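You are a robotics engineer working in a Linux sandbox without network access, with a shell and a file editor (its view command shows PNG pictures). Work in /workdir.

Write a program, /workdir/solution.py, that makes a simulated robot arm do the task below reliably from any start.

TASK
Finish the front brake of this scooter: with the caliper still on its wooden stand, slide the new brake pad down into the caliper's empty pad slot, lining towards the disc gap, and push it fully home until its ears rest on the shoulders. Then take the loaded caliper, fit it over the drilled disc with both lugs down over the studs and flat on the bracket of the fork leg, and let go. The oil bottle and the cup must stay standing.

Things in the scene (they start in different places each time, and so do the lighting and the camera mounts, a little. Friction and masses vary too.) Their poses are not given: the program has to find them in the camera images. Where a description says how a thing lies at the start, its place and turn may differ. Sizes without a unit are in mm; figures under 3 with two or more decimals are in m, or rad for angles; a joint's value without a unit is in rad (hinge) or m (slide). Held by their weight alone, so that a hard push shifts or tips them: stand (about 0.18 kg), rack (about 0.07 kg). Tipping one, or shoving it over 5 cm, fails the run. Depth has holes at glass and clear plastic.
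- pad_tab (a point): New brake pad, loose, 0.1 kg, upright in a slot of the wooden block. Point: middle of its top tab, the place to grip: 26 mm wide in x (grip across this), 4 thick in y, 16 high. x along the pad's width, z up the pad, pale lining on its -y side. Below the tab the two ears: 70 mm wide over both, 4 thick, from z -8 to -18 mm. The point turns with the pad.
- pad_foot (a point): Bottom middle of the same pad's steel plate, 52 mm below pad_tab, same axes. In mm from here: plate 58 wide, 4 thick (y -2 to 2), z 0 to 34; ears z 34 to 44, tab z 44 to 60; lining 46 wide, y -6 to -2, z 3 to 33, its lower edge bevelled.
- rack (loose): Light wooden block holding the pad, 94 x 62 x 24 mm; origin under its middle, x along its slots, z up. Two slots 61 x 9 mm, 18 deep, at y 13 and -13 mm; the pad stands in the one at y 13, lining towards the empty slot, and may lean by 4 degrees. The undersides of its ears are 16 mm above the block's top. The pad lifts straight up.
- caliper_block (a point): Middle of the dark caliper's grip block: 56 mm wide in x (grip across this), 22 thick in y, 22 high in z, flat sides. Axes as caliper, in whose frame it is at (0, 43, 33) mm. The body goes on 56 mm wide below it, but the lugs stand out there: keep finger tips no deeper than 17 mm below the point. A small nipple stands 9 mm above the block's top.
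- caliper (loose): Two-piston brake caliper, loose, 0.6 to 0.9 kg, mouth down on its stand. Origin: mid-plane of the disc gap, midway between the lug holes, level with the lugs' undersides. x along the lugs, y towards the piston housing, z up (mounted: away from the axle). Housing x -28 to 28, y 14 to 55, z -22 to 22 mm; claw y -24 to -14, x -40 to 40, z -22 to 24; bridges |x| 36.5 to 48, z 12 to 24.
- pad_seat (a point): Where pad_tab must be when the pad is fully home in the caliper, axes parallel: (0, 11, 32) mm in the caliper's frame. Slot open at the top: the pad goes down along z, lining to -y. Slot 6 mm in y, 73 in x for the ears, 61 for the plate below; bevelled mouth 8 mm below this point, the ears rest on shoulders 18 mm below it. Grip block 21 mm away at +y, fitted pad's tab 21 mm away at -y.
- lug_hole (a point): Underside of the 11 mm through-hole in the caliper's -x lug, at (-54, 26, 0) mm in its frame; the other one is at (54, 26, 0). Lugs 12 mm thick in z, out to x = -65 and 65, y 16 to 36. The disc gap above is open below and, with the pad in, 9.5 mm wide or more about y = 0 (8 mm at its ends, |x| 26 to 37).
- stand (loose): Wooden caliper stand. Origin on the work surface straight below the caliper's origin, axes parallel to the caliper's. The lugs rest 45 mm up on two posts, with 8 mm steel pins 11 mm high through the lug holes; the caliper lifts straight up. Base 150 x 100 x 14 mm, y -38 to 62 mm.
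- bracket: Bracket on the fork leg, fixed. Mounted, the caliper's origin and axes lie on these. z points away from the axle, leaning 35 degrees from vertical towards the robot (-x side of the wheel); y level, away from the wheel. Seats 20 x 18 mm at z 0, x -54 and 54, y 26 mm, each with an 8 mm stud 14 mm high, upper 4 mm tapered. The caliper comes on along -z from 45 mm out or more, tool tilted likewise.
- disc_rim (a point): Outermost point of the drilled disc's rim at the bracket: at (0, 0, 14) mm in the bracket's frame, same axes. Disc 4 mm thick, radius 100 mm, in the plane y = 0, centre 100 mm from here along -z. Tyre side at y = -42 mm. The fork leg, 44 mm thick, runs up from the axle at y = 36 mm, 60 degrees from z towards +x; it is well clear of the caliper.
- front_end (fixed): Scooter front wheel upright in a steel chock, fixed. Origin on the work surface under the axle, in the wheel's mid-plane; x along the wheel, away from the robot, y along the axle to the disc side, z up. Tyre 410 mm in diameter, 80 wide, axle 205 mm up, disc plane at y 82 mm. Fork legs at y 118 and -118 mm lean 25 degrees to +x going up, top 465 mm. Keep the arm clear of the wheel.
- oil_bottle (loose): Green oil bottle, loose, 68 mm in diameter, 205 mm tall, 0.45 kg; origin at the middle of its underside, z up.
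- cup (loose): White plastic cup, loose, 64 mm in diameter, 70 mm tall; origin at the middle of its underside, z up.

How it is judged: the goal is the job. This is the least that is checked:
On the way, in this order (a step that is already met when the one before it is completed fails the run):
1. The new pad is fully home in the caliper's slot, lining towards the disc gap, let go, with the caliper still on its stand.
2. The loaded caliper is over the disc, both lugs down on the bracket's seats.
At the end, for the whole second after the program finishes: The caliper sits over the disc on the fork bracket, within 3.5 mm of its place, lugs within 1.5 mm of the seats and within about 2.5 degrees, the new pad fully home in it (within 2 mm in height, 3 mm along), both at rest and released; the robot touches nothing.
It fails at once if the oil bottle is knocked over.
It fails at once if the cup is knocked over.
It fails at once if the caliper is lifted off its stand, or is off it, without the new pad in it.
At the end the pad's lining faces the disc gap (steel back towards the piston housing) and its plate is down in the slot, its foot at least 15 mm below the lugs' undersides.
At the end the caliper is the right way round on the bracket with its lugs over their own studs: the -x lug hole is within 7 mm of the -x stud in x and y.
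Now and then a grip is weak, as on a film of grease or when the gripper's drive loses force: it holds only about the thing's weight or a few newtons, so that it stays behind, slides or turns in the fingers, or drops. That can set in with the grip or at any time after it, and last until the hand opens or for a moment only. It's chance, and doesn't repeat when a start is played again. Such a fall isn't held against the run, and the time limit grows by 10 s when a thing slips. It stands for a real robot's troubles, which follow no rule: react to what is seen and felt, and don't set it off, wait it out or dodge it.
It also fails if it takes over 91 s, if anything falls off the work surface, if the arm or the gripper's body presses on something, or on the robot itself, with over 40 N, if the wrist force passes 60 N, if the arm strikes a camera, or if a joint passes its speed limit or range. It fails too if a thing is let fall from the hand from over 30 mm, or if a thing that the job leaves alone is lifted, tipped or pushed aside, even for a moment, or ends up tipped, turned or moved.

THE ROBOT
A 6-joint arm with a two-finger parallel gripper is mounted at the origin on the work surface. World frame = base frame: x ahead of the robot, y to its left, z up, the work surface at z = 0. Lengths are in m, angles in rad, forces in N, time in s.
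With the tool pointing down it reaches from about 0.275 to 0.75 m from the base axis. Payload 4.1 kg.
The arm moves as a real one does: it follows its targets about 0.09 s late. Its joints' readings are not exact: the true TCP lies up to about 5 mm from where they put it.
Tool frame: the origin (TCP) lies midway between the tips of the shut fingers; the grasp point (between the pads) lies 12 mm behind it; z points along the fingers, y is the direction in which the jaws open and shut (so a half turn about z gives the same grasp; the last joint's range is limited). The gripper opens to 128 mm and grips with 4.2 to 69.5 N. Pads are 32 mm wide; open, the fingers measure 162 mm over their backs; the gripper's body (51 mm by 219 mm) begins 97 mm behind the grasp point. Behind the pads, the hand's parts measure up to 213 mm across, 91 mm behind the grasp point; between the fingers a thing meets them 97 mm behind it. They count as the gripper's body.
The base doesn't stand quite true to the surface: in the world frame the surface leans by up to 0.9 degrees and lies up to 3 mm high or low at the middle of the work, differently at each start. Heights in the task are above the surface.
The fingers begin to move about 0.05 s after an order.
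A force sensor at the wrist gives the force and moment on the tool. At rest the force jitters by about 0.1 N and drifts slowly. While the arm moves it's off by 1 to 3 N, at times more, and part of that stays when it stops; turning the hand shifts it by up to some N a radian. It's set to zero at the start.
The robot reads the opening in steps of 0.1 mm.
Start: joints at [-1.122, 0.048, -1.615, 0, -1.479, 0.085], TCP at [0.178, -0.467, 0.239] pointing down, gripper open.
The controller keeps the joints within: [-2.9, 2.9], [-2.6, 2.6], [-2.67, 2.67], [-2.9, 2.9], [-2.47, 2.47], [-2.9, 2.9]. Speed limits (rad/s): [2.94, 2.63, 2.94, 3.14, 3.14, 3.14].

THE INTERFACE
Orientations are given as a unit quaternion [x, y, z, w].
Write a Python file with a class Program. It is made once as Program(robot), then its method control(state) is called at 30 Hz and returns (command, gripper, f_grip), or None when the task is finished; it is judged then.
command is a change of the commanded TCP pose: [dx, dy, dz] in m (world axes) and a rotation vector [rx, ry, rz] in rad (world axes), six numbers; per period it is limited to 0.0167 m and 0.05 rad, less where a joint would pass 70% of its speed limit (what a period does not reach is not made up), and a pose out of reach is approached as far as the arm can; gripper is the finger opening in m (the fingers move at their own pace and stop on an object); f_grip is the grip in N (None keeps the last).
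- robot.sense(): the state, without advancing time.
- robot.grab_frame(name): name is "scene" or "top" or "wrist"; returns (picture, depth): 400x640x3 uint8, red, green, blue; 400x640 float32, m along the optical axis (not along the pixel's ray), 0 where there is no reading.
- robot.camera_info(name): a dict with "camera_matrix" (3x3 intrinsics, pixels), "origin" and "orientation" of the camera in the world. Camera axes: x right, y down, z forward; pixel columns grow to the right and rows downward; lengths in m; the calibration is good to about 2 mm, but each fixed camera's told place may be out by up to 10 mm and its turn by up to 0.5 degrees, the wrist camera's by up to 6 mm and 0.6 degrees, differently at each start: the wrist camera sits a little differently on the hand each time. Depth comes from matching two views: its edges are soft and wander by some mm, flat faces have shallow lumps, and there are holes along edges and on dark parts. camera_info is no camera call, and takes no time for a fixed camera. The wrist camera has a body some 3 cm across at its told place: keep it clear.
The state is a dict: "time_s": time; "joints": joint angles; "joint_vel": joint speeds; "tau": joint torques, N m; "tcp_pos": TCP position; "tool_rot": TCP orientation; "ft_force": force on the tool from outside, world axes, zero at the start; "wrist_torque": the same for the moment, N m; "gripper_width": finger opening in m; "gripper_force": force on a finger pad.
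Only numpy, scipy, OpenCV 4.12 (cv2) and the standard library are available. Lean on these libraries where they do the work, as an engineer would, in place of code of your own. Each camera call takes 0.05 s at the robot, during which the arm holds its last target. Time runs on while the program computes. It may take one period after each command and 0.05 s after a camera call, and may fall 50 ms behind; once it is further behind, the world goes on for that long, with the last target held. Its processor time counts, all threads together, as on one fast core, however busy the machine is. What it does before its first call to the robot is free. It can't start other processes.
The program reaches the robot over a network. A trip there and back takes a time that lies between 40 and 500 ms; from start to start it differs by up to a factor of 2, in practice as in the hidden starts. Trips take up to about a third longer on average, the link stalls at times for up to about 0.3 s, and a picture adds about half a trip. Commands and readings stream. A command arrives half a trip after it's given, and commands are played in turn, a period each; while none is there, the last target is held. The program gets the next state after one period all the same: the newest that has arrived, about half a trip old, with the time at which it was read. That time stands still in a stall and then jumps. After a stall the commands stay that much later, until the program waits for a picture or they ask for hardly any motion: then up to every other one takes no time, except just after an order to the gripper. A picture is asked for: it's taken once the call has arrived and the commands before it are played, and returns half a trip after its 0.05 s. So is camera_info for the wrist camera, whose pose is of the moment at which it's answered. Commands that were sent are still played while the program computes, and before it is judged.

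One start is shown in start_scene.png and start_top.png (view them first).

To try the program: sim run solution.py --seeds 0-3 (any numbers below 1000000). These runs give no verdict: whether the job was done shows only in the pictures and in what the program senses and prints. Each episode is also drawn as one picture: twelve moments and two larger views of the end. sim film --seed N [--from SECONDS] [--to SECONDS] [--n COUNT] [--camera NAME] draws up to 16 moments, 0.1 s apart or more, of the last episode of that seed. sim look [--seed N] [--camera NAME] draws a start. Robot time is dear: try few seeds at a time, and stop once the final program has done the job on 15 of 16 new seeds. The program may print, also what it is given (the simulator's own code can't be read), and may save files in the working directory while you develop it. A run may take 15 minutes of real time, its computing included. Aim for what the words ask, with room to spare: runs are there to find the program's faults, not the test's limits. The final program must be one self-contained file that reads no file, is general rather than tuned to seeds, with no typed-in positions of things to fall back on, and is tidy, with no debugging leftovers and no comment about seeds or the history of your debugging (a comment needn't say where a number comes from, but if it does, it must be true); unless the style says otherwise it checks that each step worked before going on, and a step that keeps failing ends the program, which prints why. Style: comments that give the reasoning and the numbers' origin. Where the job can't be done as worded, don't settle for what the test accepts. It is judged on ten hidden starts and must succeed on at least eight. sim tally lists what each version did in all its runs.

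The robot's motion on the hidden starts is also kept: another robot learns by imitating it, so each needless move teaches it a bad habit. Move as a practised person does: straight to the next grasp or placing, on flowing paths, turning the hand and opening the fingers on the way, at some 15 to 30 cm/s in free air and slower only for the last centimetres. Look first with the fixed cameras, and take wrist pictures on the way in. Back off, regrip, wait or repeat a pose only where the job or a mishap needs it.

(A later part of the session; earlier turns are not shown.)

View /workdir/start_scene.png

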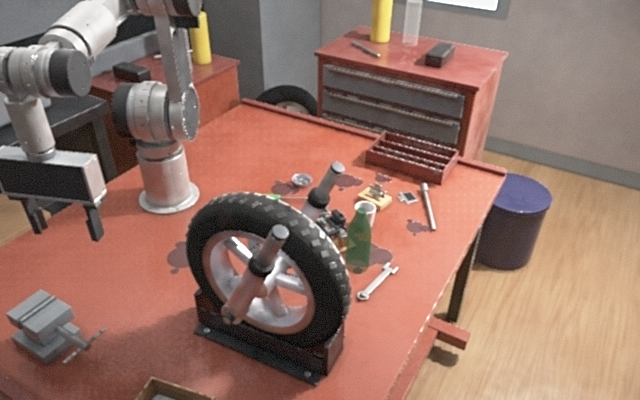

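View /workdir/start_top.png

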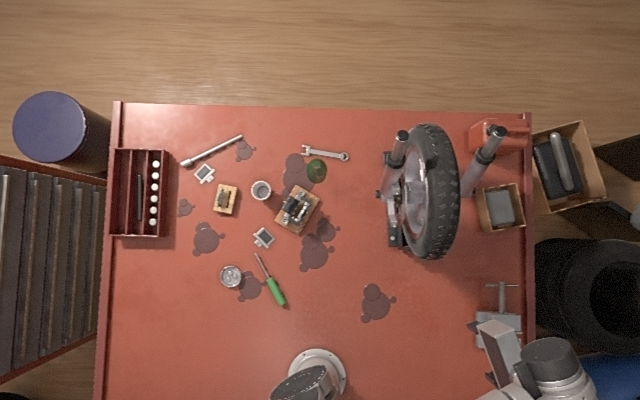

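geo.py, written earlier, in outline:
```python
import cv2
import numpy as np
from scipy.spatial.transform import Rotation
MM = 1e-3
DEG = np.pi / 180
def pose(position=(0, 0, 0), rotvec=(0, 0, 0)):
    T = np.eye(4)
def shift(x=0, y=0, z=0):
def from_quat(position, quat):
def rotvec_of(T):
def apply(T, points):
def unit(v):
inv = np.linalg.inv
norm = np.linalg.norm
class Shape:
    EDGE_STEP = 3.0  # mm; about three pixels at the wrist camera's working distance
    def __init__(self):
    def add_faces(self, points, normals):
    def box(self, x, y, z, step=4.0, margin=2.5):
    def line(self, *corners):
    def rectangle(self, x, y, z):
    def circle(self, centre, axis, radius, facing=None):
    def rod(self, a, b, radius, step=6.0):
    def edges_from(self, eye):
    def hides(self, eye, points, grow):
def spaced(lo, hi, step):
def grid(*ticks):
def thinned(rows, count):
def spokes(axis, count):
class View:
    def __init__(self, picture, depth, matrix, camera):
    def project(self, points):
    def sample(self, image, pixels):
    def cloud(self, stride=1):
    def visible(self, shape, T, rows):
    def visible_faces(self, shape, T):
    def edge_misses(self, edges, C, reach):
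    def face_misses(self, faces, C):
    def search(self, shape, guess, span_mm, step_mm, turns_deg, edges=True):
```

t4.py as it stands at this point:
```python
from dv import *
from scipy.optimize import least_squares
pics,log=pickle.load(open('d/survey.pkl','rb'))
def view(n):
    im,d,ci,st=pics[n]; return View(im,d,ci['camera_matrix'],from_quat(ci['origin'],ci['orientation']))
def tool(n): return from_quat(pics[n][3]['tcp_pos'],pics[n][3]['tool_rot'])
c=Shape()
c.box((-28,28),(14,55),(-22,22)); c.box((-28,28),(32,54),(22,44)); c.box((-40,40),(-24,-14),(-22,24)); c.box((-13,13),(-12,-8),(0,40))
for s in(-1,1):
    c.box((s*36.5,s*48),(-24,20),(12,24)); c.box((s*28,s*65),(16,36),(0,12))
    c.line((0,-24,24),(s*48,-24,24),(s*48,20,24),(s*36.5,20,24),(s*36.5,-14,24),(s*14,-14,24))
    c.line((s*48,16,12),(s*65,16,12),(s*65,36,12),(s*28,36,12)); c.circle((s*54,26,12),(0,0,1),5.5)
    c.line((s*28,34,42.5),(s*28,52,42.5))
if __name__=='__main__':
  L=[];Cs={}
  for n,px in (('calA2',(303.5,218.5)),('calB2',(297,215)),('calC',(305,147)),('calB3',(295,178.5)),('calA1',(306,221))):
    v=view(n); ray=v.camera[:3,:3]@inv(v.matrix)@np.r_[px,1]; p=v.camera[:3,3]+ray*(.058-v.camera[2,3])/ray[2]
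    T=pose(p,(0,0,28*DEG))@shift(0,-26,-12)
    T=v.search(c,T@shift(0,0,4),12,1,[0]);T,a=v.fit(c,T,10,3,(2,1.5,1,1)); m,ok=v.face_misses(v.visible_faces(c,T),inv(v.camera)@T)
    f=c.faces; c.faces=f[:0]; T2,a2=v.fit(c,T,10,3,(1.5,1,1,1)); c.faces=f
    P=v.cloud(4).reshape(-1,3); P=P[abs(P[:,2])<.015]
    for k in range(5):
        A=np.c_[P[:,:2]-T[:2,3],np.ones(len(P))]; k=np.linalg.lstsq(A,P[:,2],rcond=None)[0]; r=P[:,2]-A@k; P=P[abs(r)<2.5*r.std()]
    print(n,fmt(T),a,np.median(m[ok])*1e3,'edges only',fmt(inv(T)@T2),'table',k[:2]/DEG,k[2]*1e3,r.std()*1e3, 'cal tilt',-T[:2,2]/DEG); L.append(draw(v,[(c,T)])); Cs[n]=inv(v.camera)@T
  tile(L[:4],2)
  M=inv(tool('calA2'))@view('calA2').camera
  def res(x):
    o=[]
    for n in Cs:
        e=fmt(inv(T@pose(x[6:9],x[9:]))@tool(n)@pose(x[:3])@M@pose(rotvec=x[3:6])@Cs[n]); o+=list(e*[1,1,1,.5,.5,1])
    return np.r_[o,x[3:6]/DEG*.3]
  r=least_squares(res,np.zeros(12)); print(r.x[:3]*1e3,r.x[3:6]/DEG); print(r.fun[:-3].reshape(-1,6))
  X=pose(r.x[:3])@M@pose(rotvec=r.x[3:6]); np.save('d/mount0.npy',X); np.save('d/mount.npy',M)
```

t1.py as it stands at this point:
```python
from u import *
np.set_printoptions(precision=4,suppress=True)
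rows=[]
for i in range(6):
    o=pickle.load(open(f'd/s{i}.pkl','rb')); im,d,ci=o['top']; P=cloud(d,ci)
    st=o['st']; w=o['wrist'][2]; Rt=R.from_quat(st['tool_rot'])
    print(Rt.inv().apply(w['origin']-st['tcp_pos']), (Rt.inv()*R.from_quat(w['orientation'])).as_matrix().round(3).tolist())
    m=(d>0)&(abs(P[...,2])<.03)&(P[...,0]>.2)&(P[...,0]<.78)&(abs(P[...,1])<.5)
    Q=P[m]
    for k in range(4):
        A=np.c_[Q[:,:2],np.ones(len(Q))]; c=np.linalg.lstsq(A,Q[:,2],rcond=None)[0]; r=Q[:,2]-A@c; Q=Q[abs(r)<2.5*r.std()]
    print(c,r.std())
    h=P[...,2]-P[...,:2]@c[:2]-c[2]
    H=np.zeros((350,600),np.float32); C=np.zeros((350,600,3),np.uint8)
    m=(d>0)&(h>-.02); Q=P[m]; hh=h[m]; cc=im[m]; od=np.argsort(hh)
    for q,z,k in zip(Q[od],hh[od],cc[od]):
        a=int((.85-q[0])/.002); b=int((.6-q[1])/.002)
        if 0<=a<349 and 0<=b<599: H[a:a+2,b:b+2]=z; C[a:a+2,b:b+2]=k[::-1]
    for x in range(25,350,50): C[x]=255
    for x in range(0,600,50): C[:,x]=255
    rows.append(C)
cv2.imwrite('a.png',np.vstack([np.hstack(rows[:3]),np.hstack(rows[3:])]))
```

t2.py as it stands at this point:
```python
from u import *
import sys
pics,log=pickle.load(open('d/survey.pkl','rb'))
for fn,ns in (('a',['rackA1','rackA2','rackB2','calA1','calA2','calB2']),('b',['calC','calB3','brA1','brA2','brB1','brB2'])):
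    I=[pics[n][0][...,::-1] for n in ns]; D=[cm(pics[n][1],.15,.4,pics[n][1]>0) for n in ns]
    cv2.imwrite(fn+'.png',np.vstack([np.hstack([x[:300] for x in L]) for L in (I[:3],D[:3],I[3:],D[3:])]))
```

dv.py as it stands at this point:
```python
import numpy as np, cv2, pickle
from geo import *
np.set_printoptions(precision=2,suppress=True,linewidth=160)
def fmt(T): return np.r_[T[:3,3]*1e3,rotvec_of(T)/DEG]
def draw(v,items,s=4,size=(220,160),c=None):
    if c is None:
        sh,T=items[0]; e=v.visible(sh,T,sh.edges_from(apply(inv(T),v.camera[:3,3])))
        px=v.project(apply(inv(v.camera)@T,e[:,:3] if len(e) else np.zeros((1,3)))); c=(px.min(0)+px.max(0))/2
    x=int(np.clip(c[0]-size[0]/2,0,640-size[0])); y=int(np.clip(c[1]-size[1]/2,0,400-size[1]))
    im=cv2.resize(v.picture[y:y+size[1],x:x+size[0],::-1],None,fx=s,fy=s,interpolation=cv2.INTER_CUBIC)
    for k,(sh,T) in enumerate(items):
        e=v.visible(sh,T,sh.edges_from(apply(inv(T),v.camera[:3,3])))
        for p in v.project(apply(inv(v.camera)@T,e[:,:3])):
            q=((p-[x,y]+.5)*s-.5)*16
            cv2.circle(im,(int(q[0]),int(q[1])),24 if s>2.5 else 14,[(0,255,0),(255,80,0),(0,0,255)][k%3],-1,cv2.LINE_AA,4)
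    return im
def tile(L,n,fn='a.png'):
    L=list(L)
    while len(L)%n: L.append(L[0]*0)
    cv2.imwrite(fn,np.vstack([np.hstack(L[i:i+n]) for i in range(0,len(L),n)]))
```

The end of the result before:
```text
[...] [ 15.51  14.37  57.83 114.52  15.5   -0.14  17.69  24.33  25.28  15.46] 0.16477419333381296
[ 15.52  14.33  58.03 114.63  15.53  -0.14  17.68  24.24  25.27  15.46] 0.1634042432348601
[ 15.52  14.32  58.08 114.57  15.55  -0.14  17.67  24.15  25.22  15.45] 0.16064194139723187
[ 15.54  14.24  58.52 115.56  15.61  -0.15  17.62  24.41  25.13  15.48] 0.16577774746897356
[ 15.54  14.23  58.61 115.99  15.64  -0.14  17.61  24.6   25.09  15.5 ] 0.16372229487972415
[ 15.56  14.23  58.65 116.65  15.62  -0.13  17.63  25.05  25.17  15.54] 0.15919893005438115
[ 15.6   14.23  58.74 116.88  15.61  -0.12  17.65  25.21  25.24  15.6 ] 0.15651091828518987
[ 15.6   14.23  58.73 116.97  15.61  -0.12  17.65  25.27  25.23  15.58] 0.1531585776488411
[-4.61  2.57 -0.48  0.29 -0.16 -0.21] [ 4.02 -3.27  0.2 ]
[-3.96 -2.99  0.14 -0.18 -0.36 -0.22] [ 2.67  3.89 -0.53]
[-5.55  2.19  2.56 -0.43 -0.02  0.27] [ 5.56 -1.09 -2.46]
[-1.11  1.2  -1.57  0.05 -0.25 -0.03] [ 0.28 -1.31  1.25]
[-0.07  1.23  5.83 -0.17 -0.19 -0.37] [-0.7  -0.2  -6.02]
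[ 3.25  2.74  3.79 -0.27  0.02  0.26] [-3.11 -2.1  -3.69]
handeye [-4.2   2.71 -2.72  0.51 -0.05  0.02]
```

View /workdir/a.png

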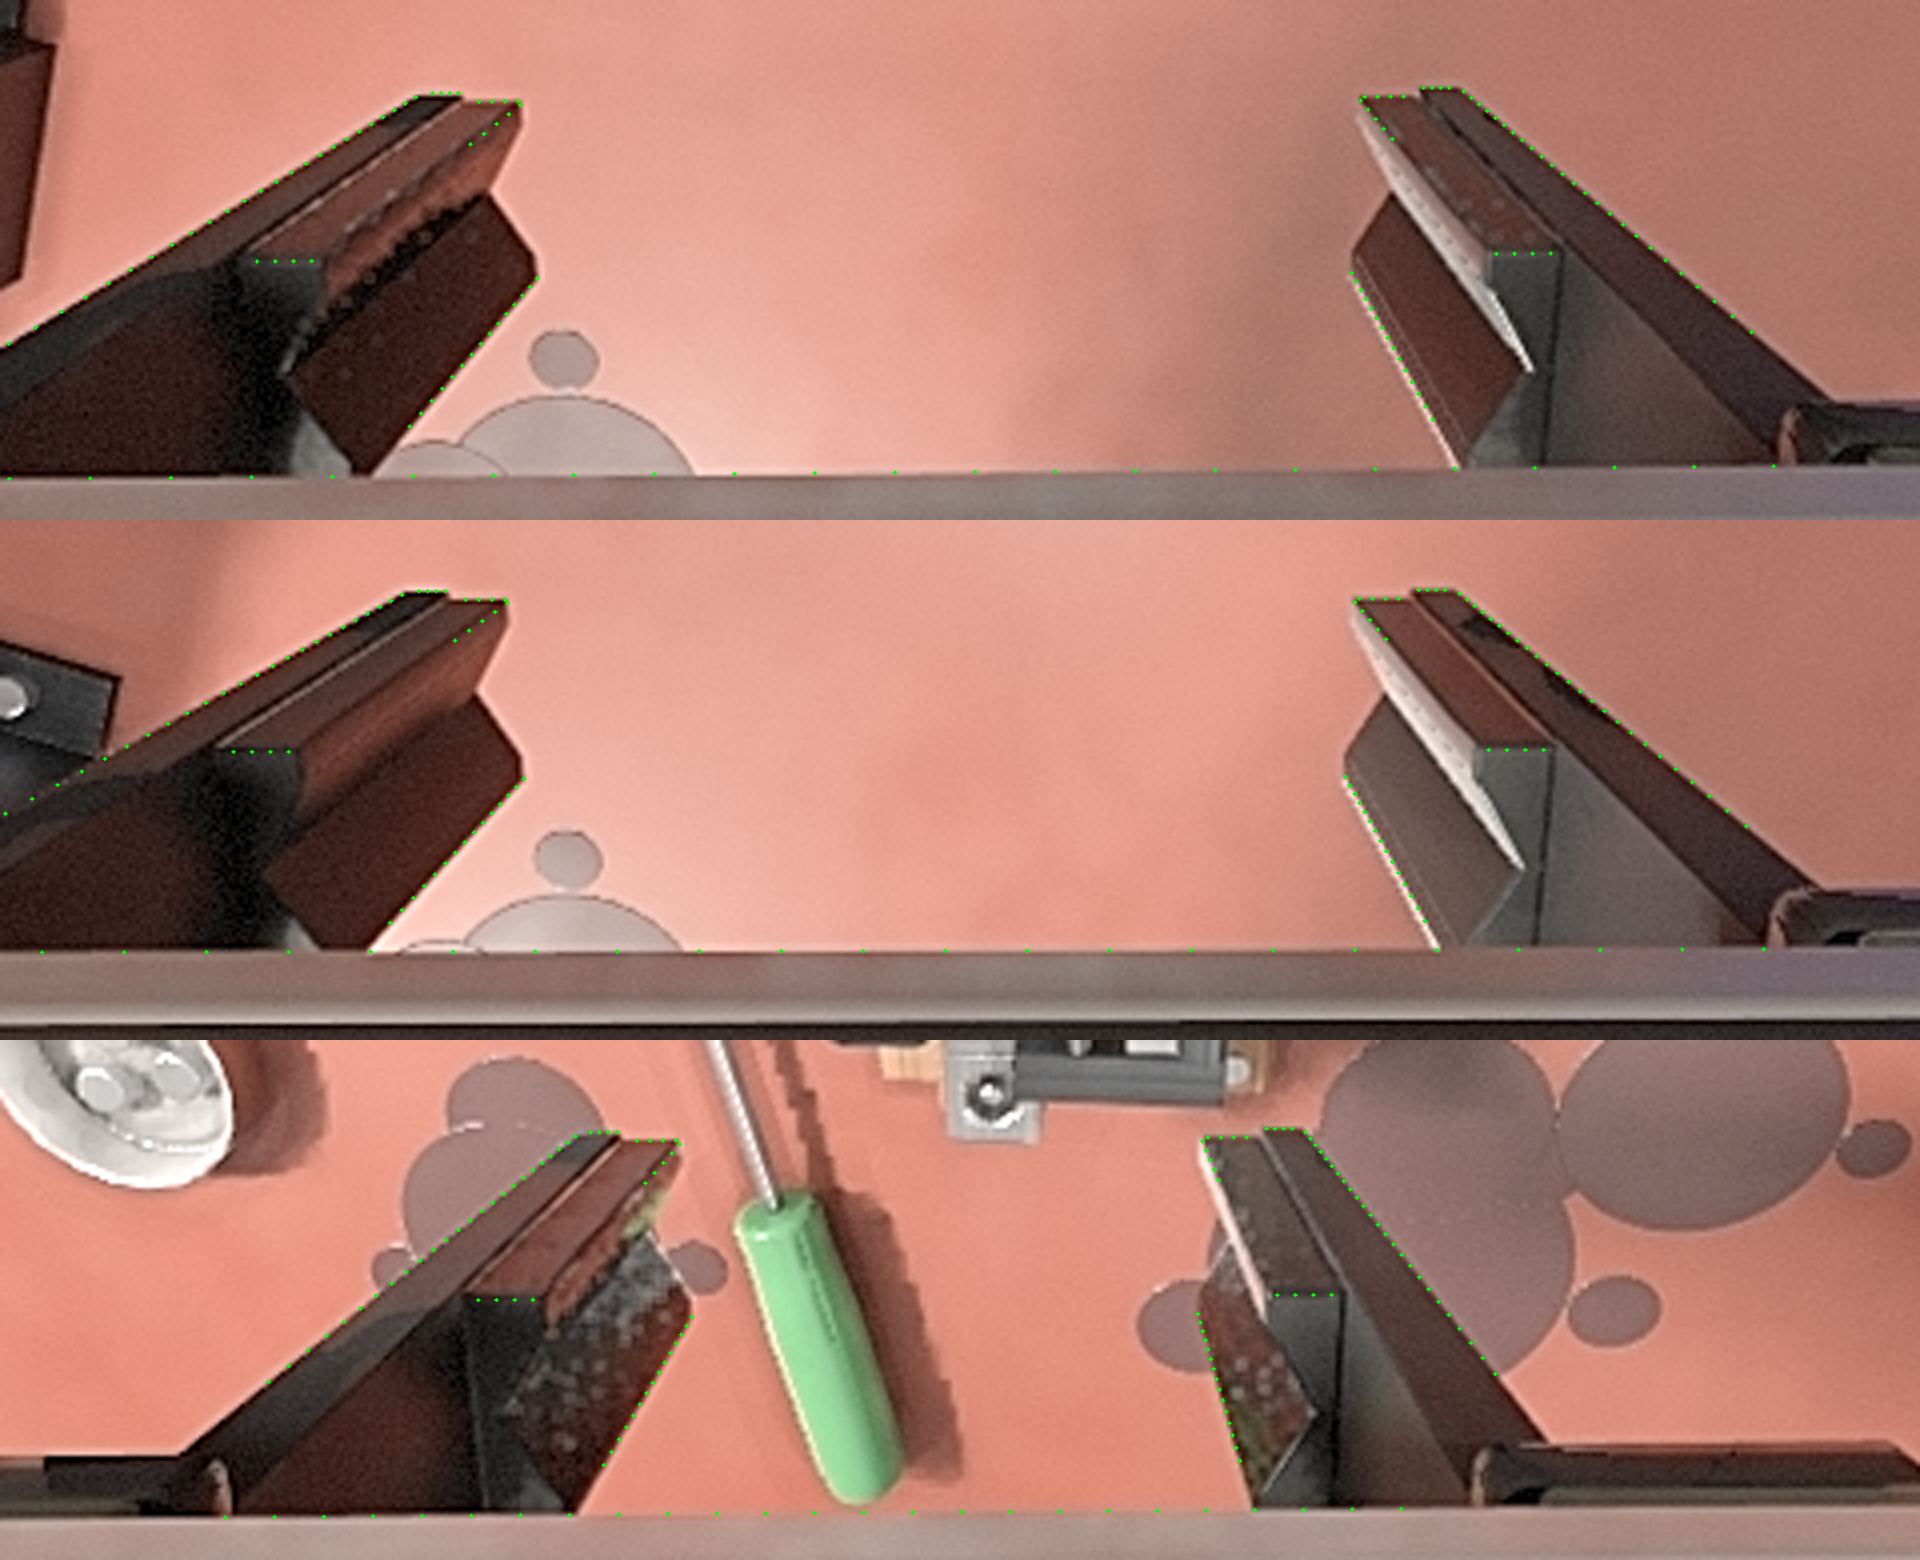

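```bash
cd /workdir; cat > things.py <<'E'


# --------------------------------------------------------------------- things
# Sizes are the task's unless marked "measured": those come from wrist close-ups.

def hand_shape(opening):
    """The fingers and the near rim of the gripper's body, in the tool frame (measured)."""
    hand, half = Shape(), opening / MM / 2
    for s in (-1, 1):
        face, joint, back = s * half, s * (half + 9), s * (half + 15.5)
        hand.box((-14.4, 14.4), (face, joint), (-57.8, 0), step=None)
        hand.box((-15.5, 15.5), (joint, back), (-103, 0), step=None)
        hand.line((15.5, s * (half + 17.6), -80), (15.5, back, 0), (15.5, joint, 0))
        hand.line((14.4, joint, 0), (14.4, face, 0))
        hand.line((14.4, joint, -57.8), (14.4, face, -57.8))
        hand.line((-14.4, face, 0), (-14.4, face, -45))
        hand.add_faces(grid([-8, 6, 8, 10, 12], [face + s * 5, face + s * 6.5], [-57.8]), (0, 0, -1))
    hand.box((-25.3, 25.3), (-109, 109), (-150, -116), step=7, margin=9)
    hand.line((25.3, -half, -116), (25.3, half, -116))
    return hand


def pad_shape():
    """The new pad, in the frame of pad_tab."""
    pad = Shape()
    pad.box((-13, 13), (-2, 2), (-8, 8), step=2, margin=1.5)
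    pad.box((-35, 35), (-2, 2), (-18, -8), step=2, margin=1.5)
    pad.box((-29, 29), (-2, 2), (-52, -18))
    pad.box((-23, 23), (-6, -2), (-49, -19))
    pad.rectangle((-13, 13), (-2, 2), 8)
    for s in (-1, 1):
        pad.line((s * 13, -2, -8), (s * 35, -2, -8), (s * 35, 2, -8), (s * 13, 2, -8))
        pad.line((s * 35, -2, -8), (s * 35, -2, -18), (s * 29, -2, -18), (s * 29, -2, -52),
                 (s * 23, -2, -52))
    return pad


def add_surface_around(shape, x, y, z):
    """Bare work surface 12 mm outside a footprint: it makes depth tell size and turn."""
    ring = Shape()
    ring.rectangle(np.add(x, (-12, 12)), np.add(y, (-12, 12)), z)
    shape.add_faces(ring.edges[:, :3] / MM, (0, 0, 1))


def rack_shape():
    """The rack; the pad in it and the empty slot tell its front from its back."""
    rack = Shape()
    rack.box((-47, 47), (-31, -17.5), (0, 24), step=5)
    rack.box((-47, 47), (-8.5, 31), (0, 24), step=5)
    rack.box((-35, 35), (9, 19), (24, 50), step=3)
    rack.box((-13, 13), (11, 19), (50, 66), step=None)
    rack.rectangle((-47, 47), (-31, 31), 24)
    rack.rectangle((-30.5, 30.5), (-17.5, -8.5), 24)
    add_surface_around(rack, (-47, 47), (-31, 31), 0)
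    return rack


def caliper_shape():
    caliper = Shape()
    caliper.box((-28, 28), (14, 55), (-22, 22))  # housing
    caliper.box((-28, 28), (32, 54), (22, 44), margin=4)  # grip block, rounded edges
    caliper.box((-40, 40), (-24, -14), (-22, 24))  # claw
    caliper.box((-13, 13), (-12, -8), (0, 40), step=None)  # tab of the fitted pad
    for s in (-1, 1):
        caliper.box((s * 36.5, s * 48), (-24, 20), (12, 24))  # bridge; its end at y 20 is measured
        caliper.box((s * 28, s * 65), (16, 36), (0, 12))  # lug
        caliper.line((0, -24, 24), (s * 48, -24, 24), (s * 48, 20, 24), (s * 36.5, 20, 24),
                     (s * 36.5, -14, 24))
        caliper.line((s * 48, 16, 12), (s * 65, 16, 12), (s * 65, 36, 12), (s * 28, 36, 12))
        caliper.circle((s * 54, 26, 12), (0, 0, 1), 5.5)
    return caliper


def stand_shape():
    """The caliper together with the base of its stand, in the caliper's frame."""
    stand = caliper_shape()
    stand.box((-75, 75), (-38, 62), (-45, -31), step=8)
    add_surface_around(stand, (-75, 75), (-38, 62), -45)
    return stand


AXLE = np.array([0, 0, -86.0])  # in the bracket's frame, mm
LEG = np.array([np.sin(60 * DEG), 0, np.cos(60 * DEG)])


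def fork_shape():
    """Seats, disc and fork leg, in the bracket's frame.

    The seats are bright metal in front of bright metal. The leg's outline and its dark
    collar (measured, as is the upper tube) hold the fit where their edges are faint.
    """
    fork, foot = Shape(), AXLE + (0, 36, 0)
    for x in (-54, 54):
        fork.box((x - 9.5, x + 9.5), (17, 35), (-35, 0), step=None)
        fork.box((x - 4, x + 4), (22, 30), (0, 12), step=None)  # stud
        fork.rectangle((x - 9.5, x + 9.5), (17, 35), 0)  # the flat top measures 19 mm
        fork.add_faces((x, 26, 0) + 7 * spokes((0, 0, 1), 20), (0, 0, 1))
    fork.rod(foot + 25 * LEG, foot + 160 * LEG, 22, step=5)
    fork.rod(foot + 195 * LEG, foot + 265 * LEG, 15, step=5)
    fork.rod(AXLE + (0, 60, 0), AXLE + (0, 68, 0), 12.5, step=None)  # axle nut, measured
    fork.rod(AXLE + (0, -28, 0), AXLE + (0, -6, 0), 29, step=5)  # hub, measured
    return fork


def wheel_shape():
    """Tyre (its section is measured) and fork legs, in the bracket's frame."""
    wheel, out = Shape(), spokes((0, 1, 0), 120)
    for y, radius, slope in ((5, 203, 0), (16, 202, 12), (27, 196, 40), (35, 188, 55), (40, 165, 90)):
        for s in (-1, 1):
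            wheel.add_faces(AXLE + (0, s * y - 82, 0) + radius * out,
                            np.cos(slope * DEG) * out + (0, s * np.sin(slope * DEG), 0))
    for y in (36, -200):
        foot = AXLE + (0, y, 0)
        wheel.rod(foot + 25 * LEG, foot + 160 * LEG, 22, step=9)
        wheel.rod(foot + 195 * LEG, foot + 265 * LEG, 15, step=9)
    return wheel


PAD, RACK, CALIPER, STAND = pad_shape(), rack_shape(), caliper_shape(), stand_shape()
FORK, WHEEL = fork_shape(), wheel_shape()

# Plate and lining (8 mm) fill the slot at y 13, so the plate's middle is at y 15.
PAD_IN_RACK = shift(0, 15, 24 + 16 + 18)
PAD_IN_CALIPER = shift(0, 11, 32)
CALIPER_ON_STAND = shift(z=45)
BRACKET_ON_FRONT_END = shift(0, 82, 205) @ pose(rotvec=(0, -35 * DEG, 0)) @ shift(z=86)


class Failure(Exception):
    """A step that can't be completed; the message says why."""


class Surface:
    """The work surface as one picture shows it: a large plane gives tilt and height far
    better than the small things standing on it do."""

    def __init__(self, view):
        points = view.cloud(stride=5).reshape(-1, 3)
        points = points[(np.abs(points[:, 2]) < 25 * MM) & (norm(points[:, :2], axis=1) < 0.85)]
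        for _ in range(5):
            terms = np.c_[points[:, :2], np.ones(len(points))]
            self.plane = np.linalg.lstsq(terms, points[:, 2], rcond=None)[0]
            heights = self.height(points)
            points = points[np.abs(heights) < 2.5 * heights.std()]

    def height(self, points):
        return points[..., 2] - points[..., :2] @ self.plane[:2] - self.plane[2]

    def frame(self, xy, yaw):
        """The frame of a thing standing on the surface."""
        a, b, c = self.plane
        return pose((*xy, a * xy[0] + b * xy[1] + c), (b, -a, 0)) @ pose(rotvec=(0, 0, yaw))

    def under(self, T):
        return self.frame(T[:2, 3], np.arctan2(T[1, 0], T[0, 0]))


def blobs(mask, least_pixels):
    count, labels, stats, _ = cv2.connectedComponentsWithStats(
        cv2.morphologyEx(mask.astype(np.uint8), cv2.MORPH_CLOSE, np.ones((3, 3))))
    return [mask & (labels == k) for k in range(1, count) if stats[k, cv2.CC_STAT_AREA] >= least_pixels]


def footprint(points):
    """Middle, yaw of the long side (pointing away from the robot), length and width."""
    middle, sides, angle = cv2.minAreaRect(points[:, :2].astype(np.float32))
    yaw = angle * DEG + (sides[1] > sides[0]) * np.pi / 2
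    return np.array(middle), (yaw + np.pi / 2) % np.pi - np.pi / 2, max(sides), min(sides)


class Layout:
    """Rough poses from the top camera: good to 2 cm, enough to aim the wrist camera."""

    def __init__(self, view, tcp):
        self.view, self.surface, self.points = view, Surface(view), view.cloud()
        self.height = self.surface.height(self.points)
        xy = self.points[..., :2]
        # Keep to what is within reach and is not the arm, which lies over the line base-TCP.
        on_arm = np.clip(xy @ tcp[:2] / (tcp[:2] @ tcp[:2]), 0, 1)[..., None] * tcp[:2]
        self.height[(norm(xy - on_arm, axis=-1) < 0.17) | (norm(xy, axis=-1) > 0.95)] = np.nan
        self.colour = view.smooth / (view.smooth.sum(-1, keepdims=True) + 1)

        self.caliper = self.find("caliper", STAND, CALIPER_ON_STAND, 35, (60, 115), (80, 170), 180)
        self.rack = self.find("rack", RACK, np.eye(4), 13, (20, 65), (70, 125), 20)
        self.bracket = self.find("wheel", WHEEL, BRACKET_ON_FRONT_END, 340, (380, 440), (240, 360), 5)
        self.bottle = self.find_bottle()

    def find(self, name, shape, on_surface, above, top, length, turn):
        """Best match among the blobs standing out `above` the surface whose top and length
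        (all mm) are in range, trying turns up to `turn` degrees from the blob's long side."""
        best, best_score = None, 0.4
        for blob in blobs(self.height > above * MM, 100):
            middle, yaw, long_side, _ = footprint(self.points[blob])
            if not (length[0] < long_side / MM < length[1]
                    and top[0] < np.percentile(self.height[blob], 95) / MM < top[1]):
                continue
            T = self.surface.frame(middle, yaw) @ on_surface
            T = self.view.search(shape, T, 24, 6, np.arange(-turn, turn + 1, min(turn, 10)), edges=False)
            T, _ = self.view.fit(shape, T, 20, 0.1 + 10 * np.abs(on_surface[2, :3]), (3, 2, 1.5), edges=False)
            miss, valid = self.view.face_misses(self.view.visible_faces(shape, T), inv(self.view.camera) @ T)
            score = np.mean(np.abs(miss[valid]) < 8 * MM)  # twice this camera's depth noise
            if score > best_score:
                best, best_score = T, score
        if best is None:
            raise Failure(f"the top camera doesn't show the {name}")
        return best

    def find_bottle(self):
        """The clear bottle is a green hole in the depth; returns its x, y, or None."""
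        red, green, blue = np.moveaxis(self.colour, -1, 0)
        holes = blobs((self.view.depth == 0) & (green > 0.9 * red) & (green > 1.3 * blue), 100)
        if not holes:
            return None
        v, u = np.nonzero(max(holes, key=np.sum))
        eye = self.view.camera[:3, 3]
        ray = self.view.camera[:3, :3] @ inv(self.view.matrix) @ (u.mean(), v.mean(), 1)
        return (eye + ray * (0.09 - eye[2]) / ray[2])[:2]  # its bulk is about 9 cm up


def calibrate_mount(view, opening):
    """The wrist camera's true pose on the hand, from how it sees the hand itself.

    `view` has the told mount as its pose, which may be out by 6 mm: more than any fit allows.
    """
    hand = hand_shape(opening)
    T, _ = view.fit(hand, np.eye(4), 5, 0.1, (12, 8, 4), edges=False)
    T = view.search(hand, T, 7, 0.5, [0])
    T, agree = view.fit(hand, T, 4, 0.4, (4, 3, 2, 1.5, 1, 1))
    if agree < 0.5:
        raise Failure("the wrist camera doesn't show the fingers where they should be")
    return inv(T) @ view.camera


def locate_standing(view, shape, guess, span_mm, turn_deg):
    """Fine pose of a thing whose height and tilt are already known from the surface."""
    T = view.search(shape, guess, span_mm, 3, np.arange(-turn_deg, turn_deg + 1, 4), edges=False)
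    T = view.search(shape, T, 5, 1, np.arange(-4, 4.1, 1))
    return view.fit(shape, T, np.array([3, 3, 0.2]), np.array([0.03, 0.03, 2]), (2, 1.5, 1, 1))


def locate_bracket(view, guess):
    """Depth on the tyre and the leg draws the guess in, then edges make it exact."""
    tilt = 0.2 + 4 * np.abs(BRACKET_ON_FRONT_END[2, :3])  # it can only turn about the vertical
    T, _ = view.fit(WHEEL, guess, 15, tilt, (12, 8, 4), edges=False)
    T = view.search(FORK, T, 6, 1, [-1, 0, 1])
    return view.fit(FORK, T, 4, np.array([0.5, 0.3, 1]), (2, 1.5, 1, 1))
E
cat geo.py things.py > lib.py; sed -i 's/from geo import/from lib import/' dv.py
cat > t7.py <<'E'
from dv import *
import time
M=np.load('d/mount.npy'); L=[]
for i in range(6):
    o=pickle.load(open(f'd/s{i}.pkl','rb')); im,d,ci=o['top']; t=time.process_time()
    v=View(im,d,ci['camera_matrix'],from_quat(ci['origin'],ci['orientation'])); l=Layout(v,o['st']['tcp_pos']); t1=time.process_time()
    im,d,ci=o['wrist']; X=calibrate_mount(View(im,d,ci['camera_matrix'],M),o['st']['gripper_width'])
    print(i,fmt(l.rack),fmt(l.caliper),fmt(l.bracket@inv(BRACKET_ON_FRONT_END)),l.bottle,fmt(M@inv(X)),t1-t,time.process_time()-t1,sep='\n  ')
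    L.append(draw(v,[(RACK,l.rack),(CALIPER,l.caliper),(FORK,l.bracket)],3,(300,170),(330,195)))
    if i==0: l0=l; X0=X
tile(L,2)
pics,log=pickle.load(open('d/survey.pkl','rb')); L=[]
for n in('rackA1','rackA2','calA1','calA2','brA1','brA2'):
    im,d,ci,st=pics[n]; tool=from_quat(st['tcp_pos'],st['tool_rot']); t=time.process_time(); v=View(im,d,ci['camera_matrix'],tool@X0); v.blockers=[(hand_shape(st['gripper_width']),tool)]
    if n[0]=='r':
        g=Surface(v).under(l0.rack); T,a=locate_standing(v,RACK,g,24,12); P,b=v.fit(PAD,T@PAD_IN_RACK,np.array([1.5,3,.3]),np.array([2,.3,1.5]),(2,1.5,1,1)); it=[(RACK,T),(PAD,P)]; print('pad',fmt(inv(T)@P),b,'flipped',locate_standing(v,RACK,g@pose(rotvec=(0,0,np.pi)),24,12)[1])
    if n[0]=='c': T,a=locate_standing(v,CALIPER,Surface(v).under(l0.caliper)@CALIPER_ON_STAND,24,8); it=[(CALIPER,T)]
    if n[0]=='b': T,a=locate_bracket(v,l0.bracket); it=[(FORK,T)]; print(fmt(T@inv(BRACKET_ON_FRONT_END)))
    print(n,fmt(T),a,time.process_time()-t); L.append(draw(v,it,3,(320,170),None if n[0]!='b' else (220,175)))
tile(L,2,'b.png')
E
OMP_NUM_THREADS=1 python3 t7.py
```

View /workdir/a.png

View /workdir/b.png

```text
0
  [434.88 381.96   8.31   0.59  -0.02  20.1 ]
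  [515.78 154.81  50.79   0.6   -0.06  25.96]
  [ 647.07 -256.11    3.11    0.6     0.07    2.69]
  [0.72 0.01]
  [-4.38  2.71 -1.61  0.25 -0.08 -0.19]
  0.15263381999999998
  0.026926080000000074
1
  [565.8  201.1    1.06   0.29   0.86 -19.31]
  [511.94 -49.78  46.26   0.34   0.84 -11.07]
  [ 617.18 -271.07   -2.84    0.22    0.77    4.95]
  [ 0.74 -0.02]
  [-3.66 -3.03 -0.73 -0.04 -0.19 -0.13]
  0.14937471000000002
  0.027123659999999994
2
  [470.77 301.38   3.96   0.65  -0.45  14.28]
  [471.23 111.91  47.39   0.73  -0.31  -8.62]
  [ 649.2  -199.14    1.56    1.38   -0.36   -5.54]
  None
  [-5.31  2.22  1.56 -0.32  0.09  0.33]
  0.13159858000000002
  0.026141709999999985
3
  [544.88 335.08   4.6   -0.19  -0.77  10.93]
  [477.76  47.84  47.6   -0.1   -0.78  -4.18]
  [ 604.45 -194.47    3.55    0.45   -0.79    1.38]
  [0.65 0.08]
  [-0.92  1.31 -2.61  0.09 -0.17  0.05]
  0.1240062999999999
  0.026097150000000013
4
  [519.89 294.15   0.7   -0.3    0.57 -21.96]
  [492.26 103.85  45.86  -0.33   0.56 -27.86]
  [ 639.64 -287.92   -0.28    0.13    0.6    -7.1 ]
  [0.76 0.25]
  [ 0.06  1.35  4.62 -0.02 -0.17 -0.23]
  0.11664315000000003
  0.02573181999999985
5
  [444.77 386.97   3.3    0.74  -0.07   7.26]
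  [587.2   18.64  42.25   0.73  -0.02  -1.14]
  [ 583.96 -351.59   -6.57    1.4    -0.     -3.63]
  [0.77 0.07]
  [ 3.38  2.78  2.53 -0.19  0.03  0.31]
  0.10809652999999986
  0.024997139999999973
pad [ 0.28 13.9  57.96  1.41 -0.02 -0.3 ] 0.5714285714285714 flipped 0.7117903930131004
rackA1 [432.74 376.18   4.72   0.43  -0.37  23.02] 0.9113300492610837 0.11635212999999989
pad [ 0.47 13.83 57.95  0.73 -0.01 -0.12] 0.7916666666666666 flipped 0.7543103448275862
rackA2 [432.03 375.94   5.13   0.46  -0.38  23.07] 0.9322033898305084 0.10753970999999996
calA1 [509.74 145.92  48.43   0.34  -0.38  28.07] 0.8157894736842105 0.059723169999999826
calA2 [509.13 146.26  48.5    0.34  -0.38  28.09] 0.8439716312056738 0.05754759999999992
[ 642.47 -267.14    3.31   -0.17    0.05    2.88]
brA1 [ 589.3  -186.89  278.56    0.71  -34.94    2.85] 0.9031339031339032 0.031350780000000134
[ 643.13 -267.27    3.84   -0.32    0.02    2.88]
brA2 [ 589.82 -186.3   278.85    0.57  -34.97    2.89] 0.8321167883211679 0.02961531000000006
```

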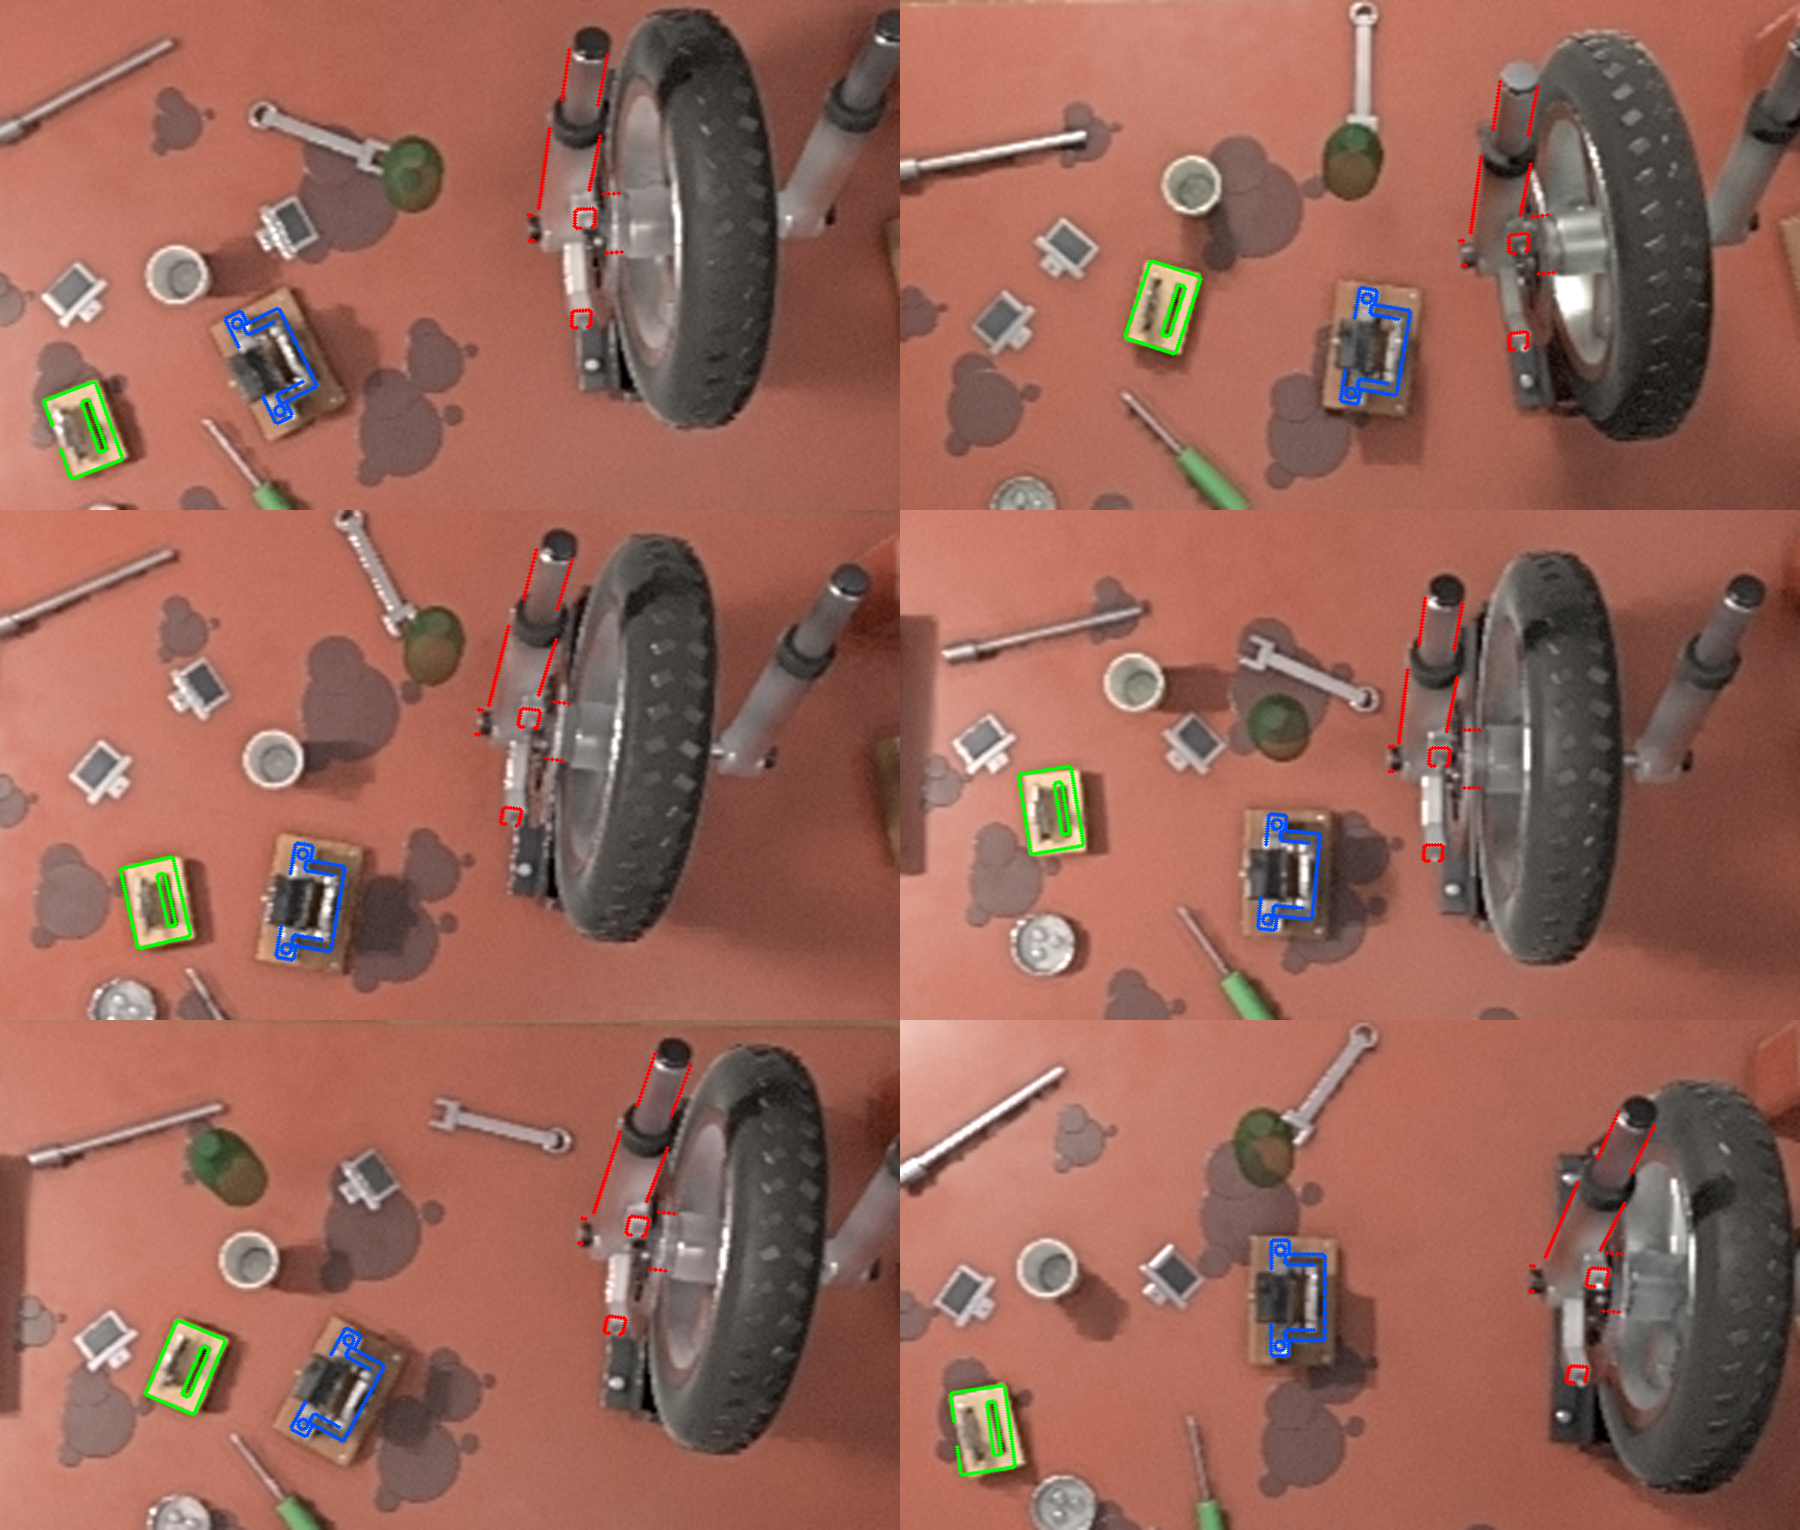

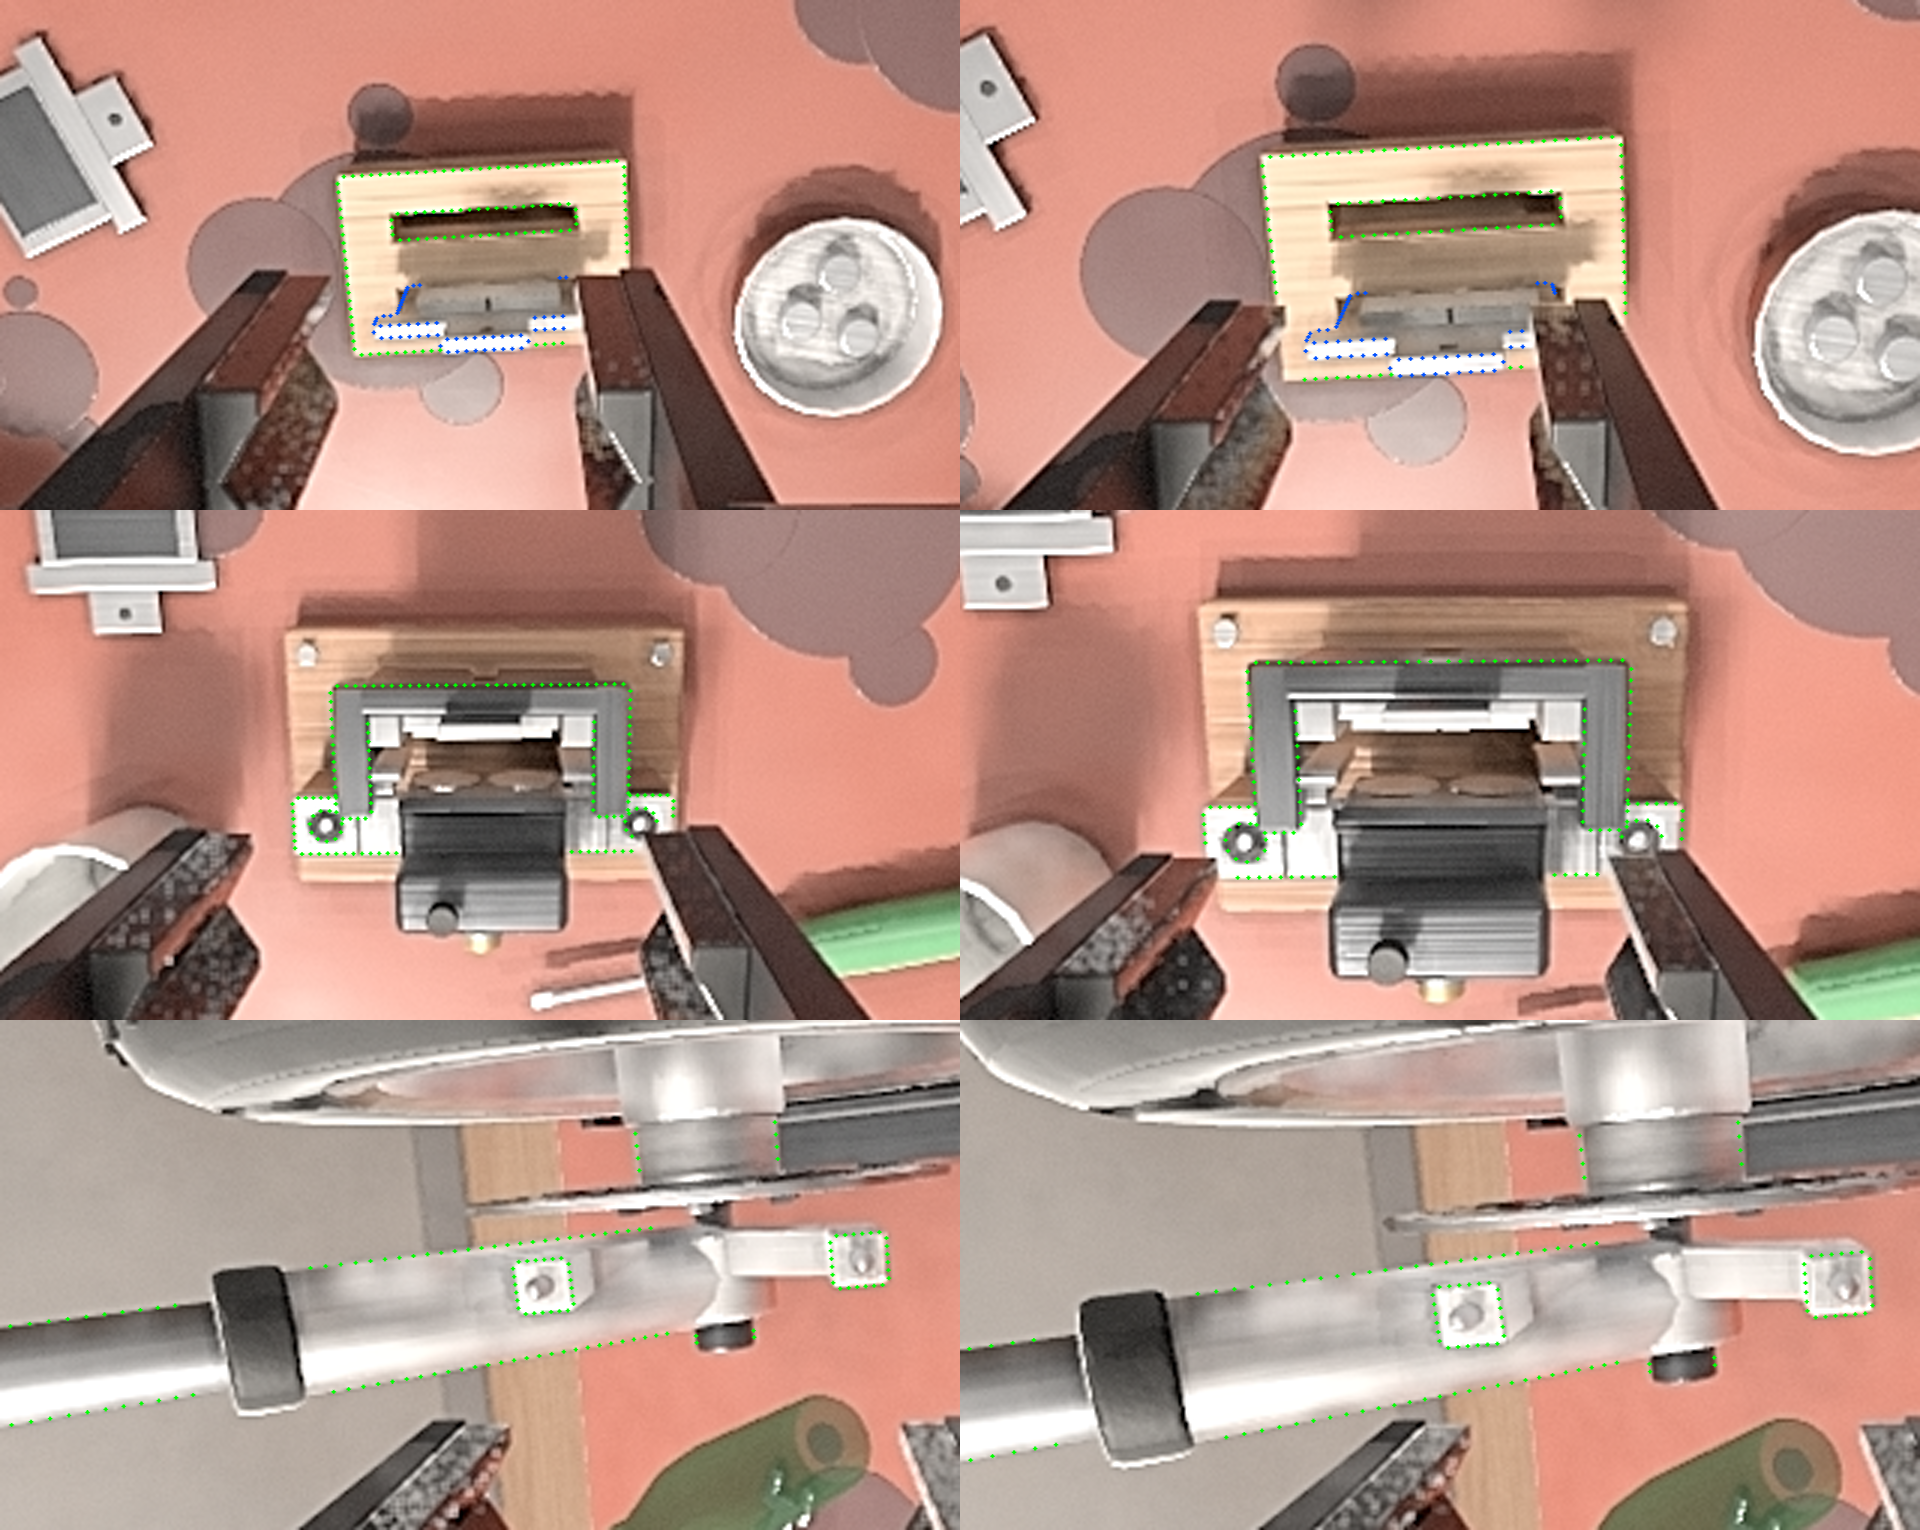

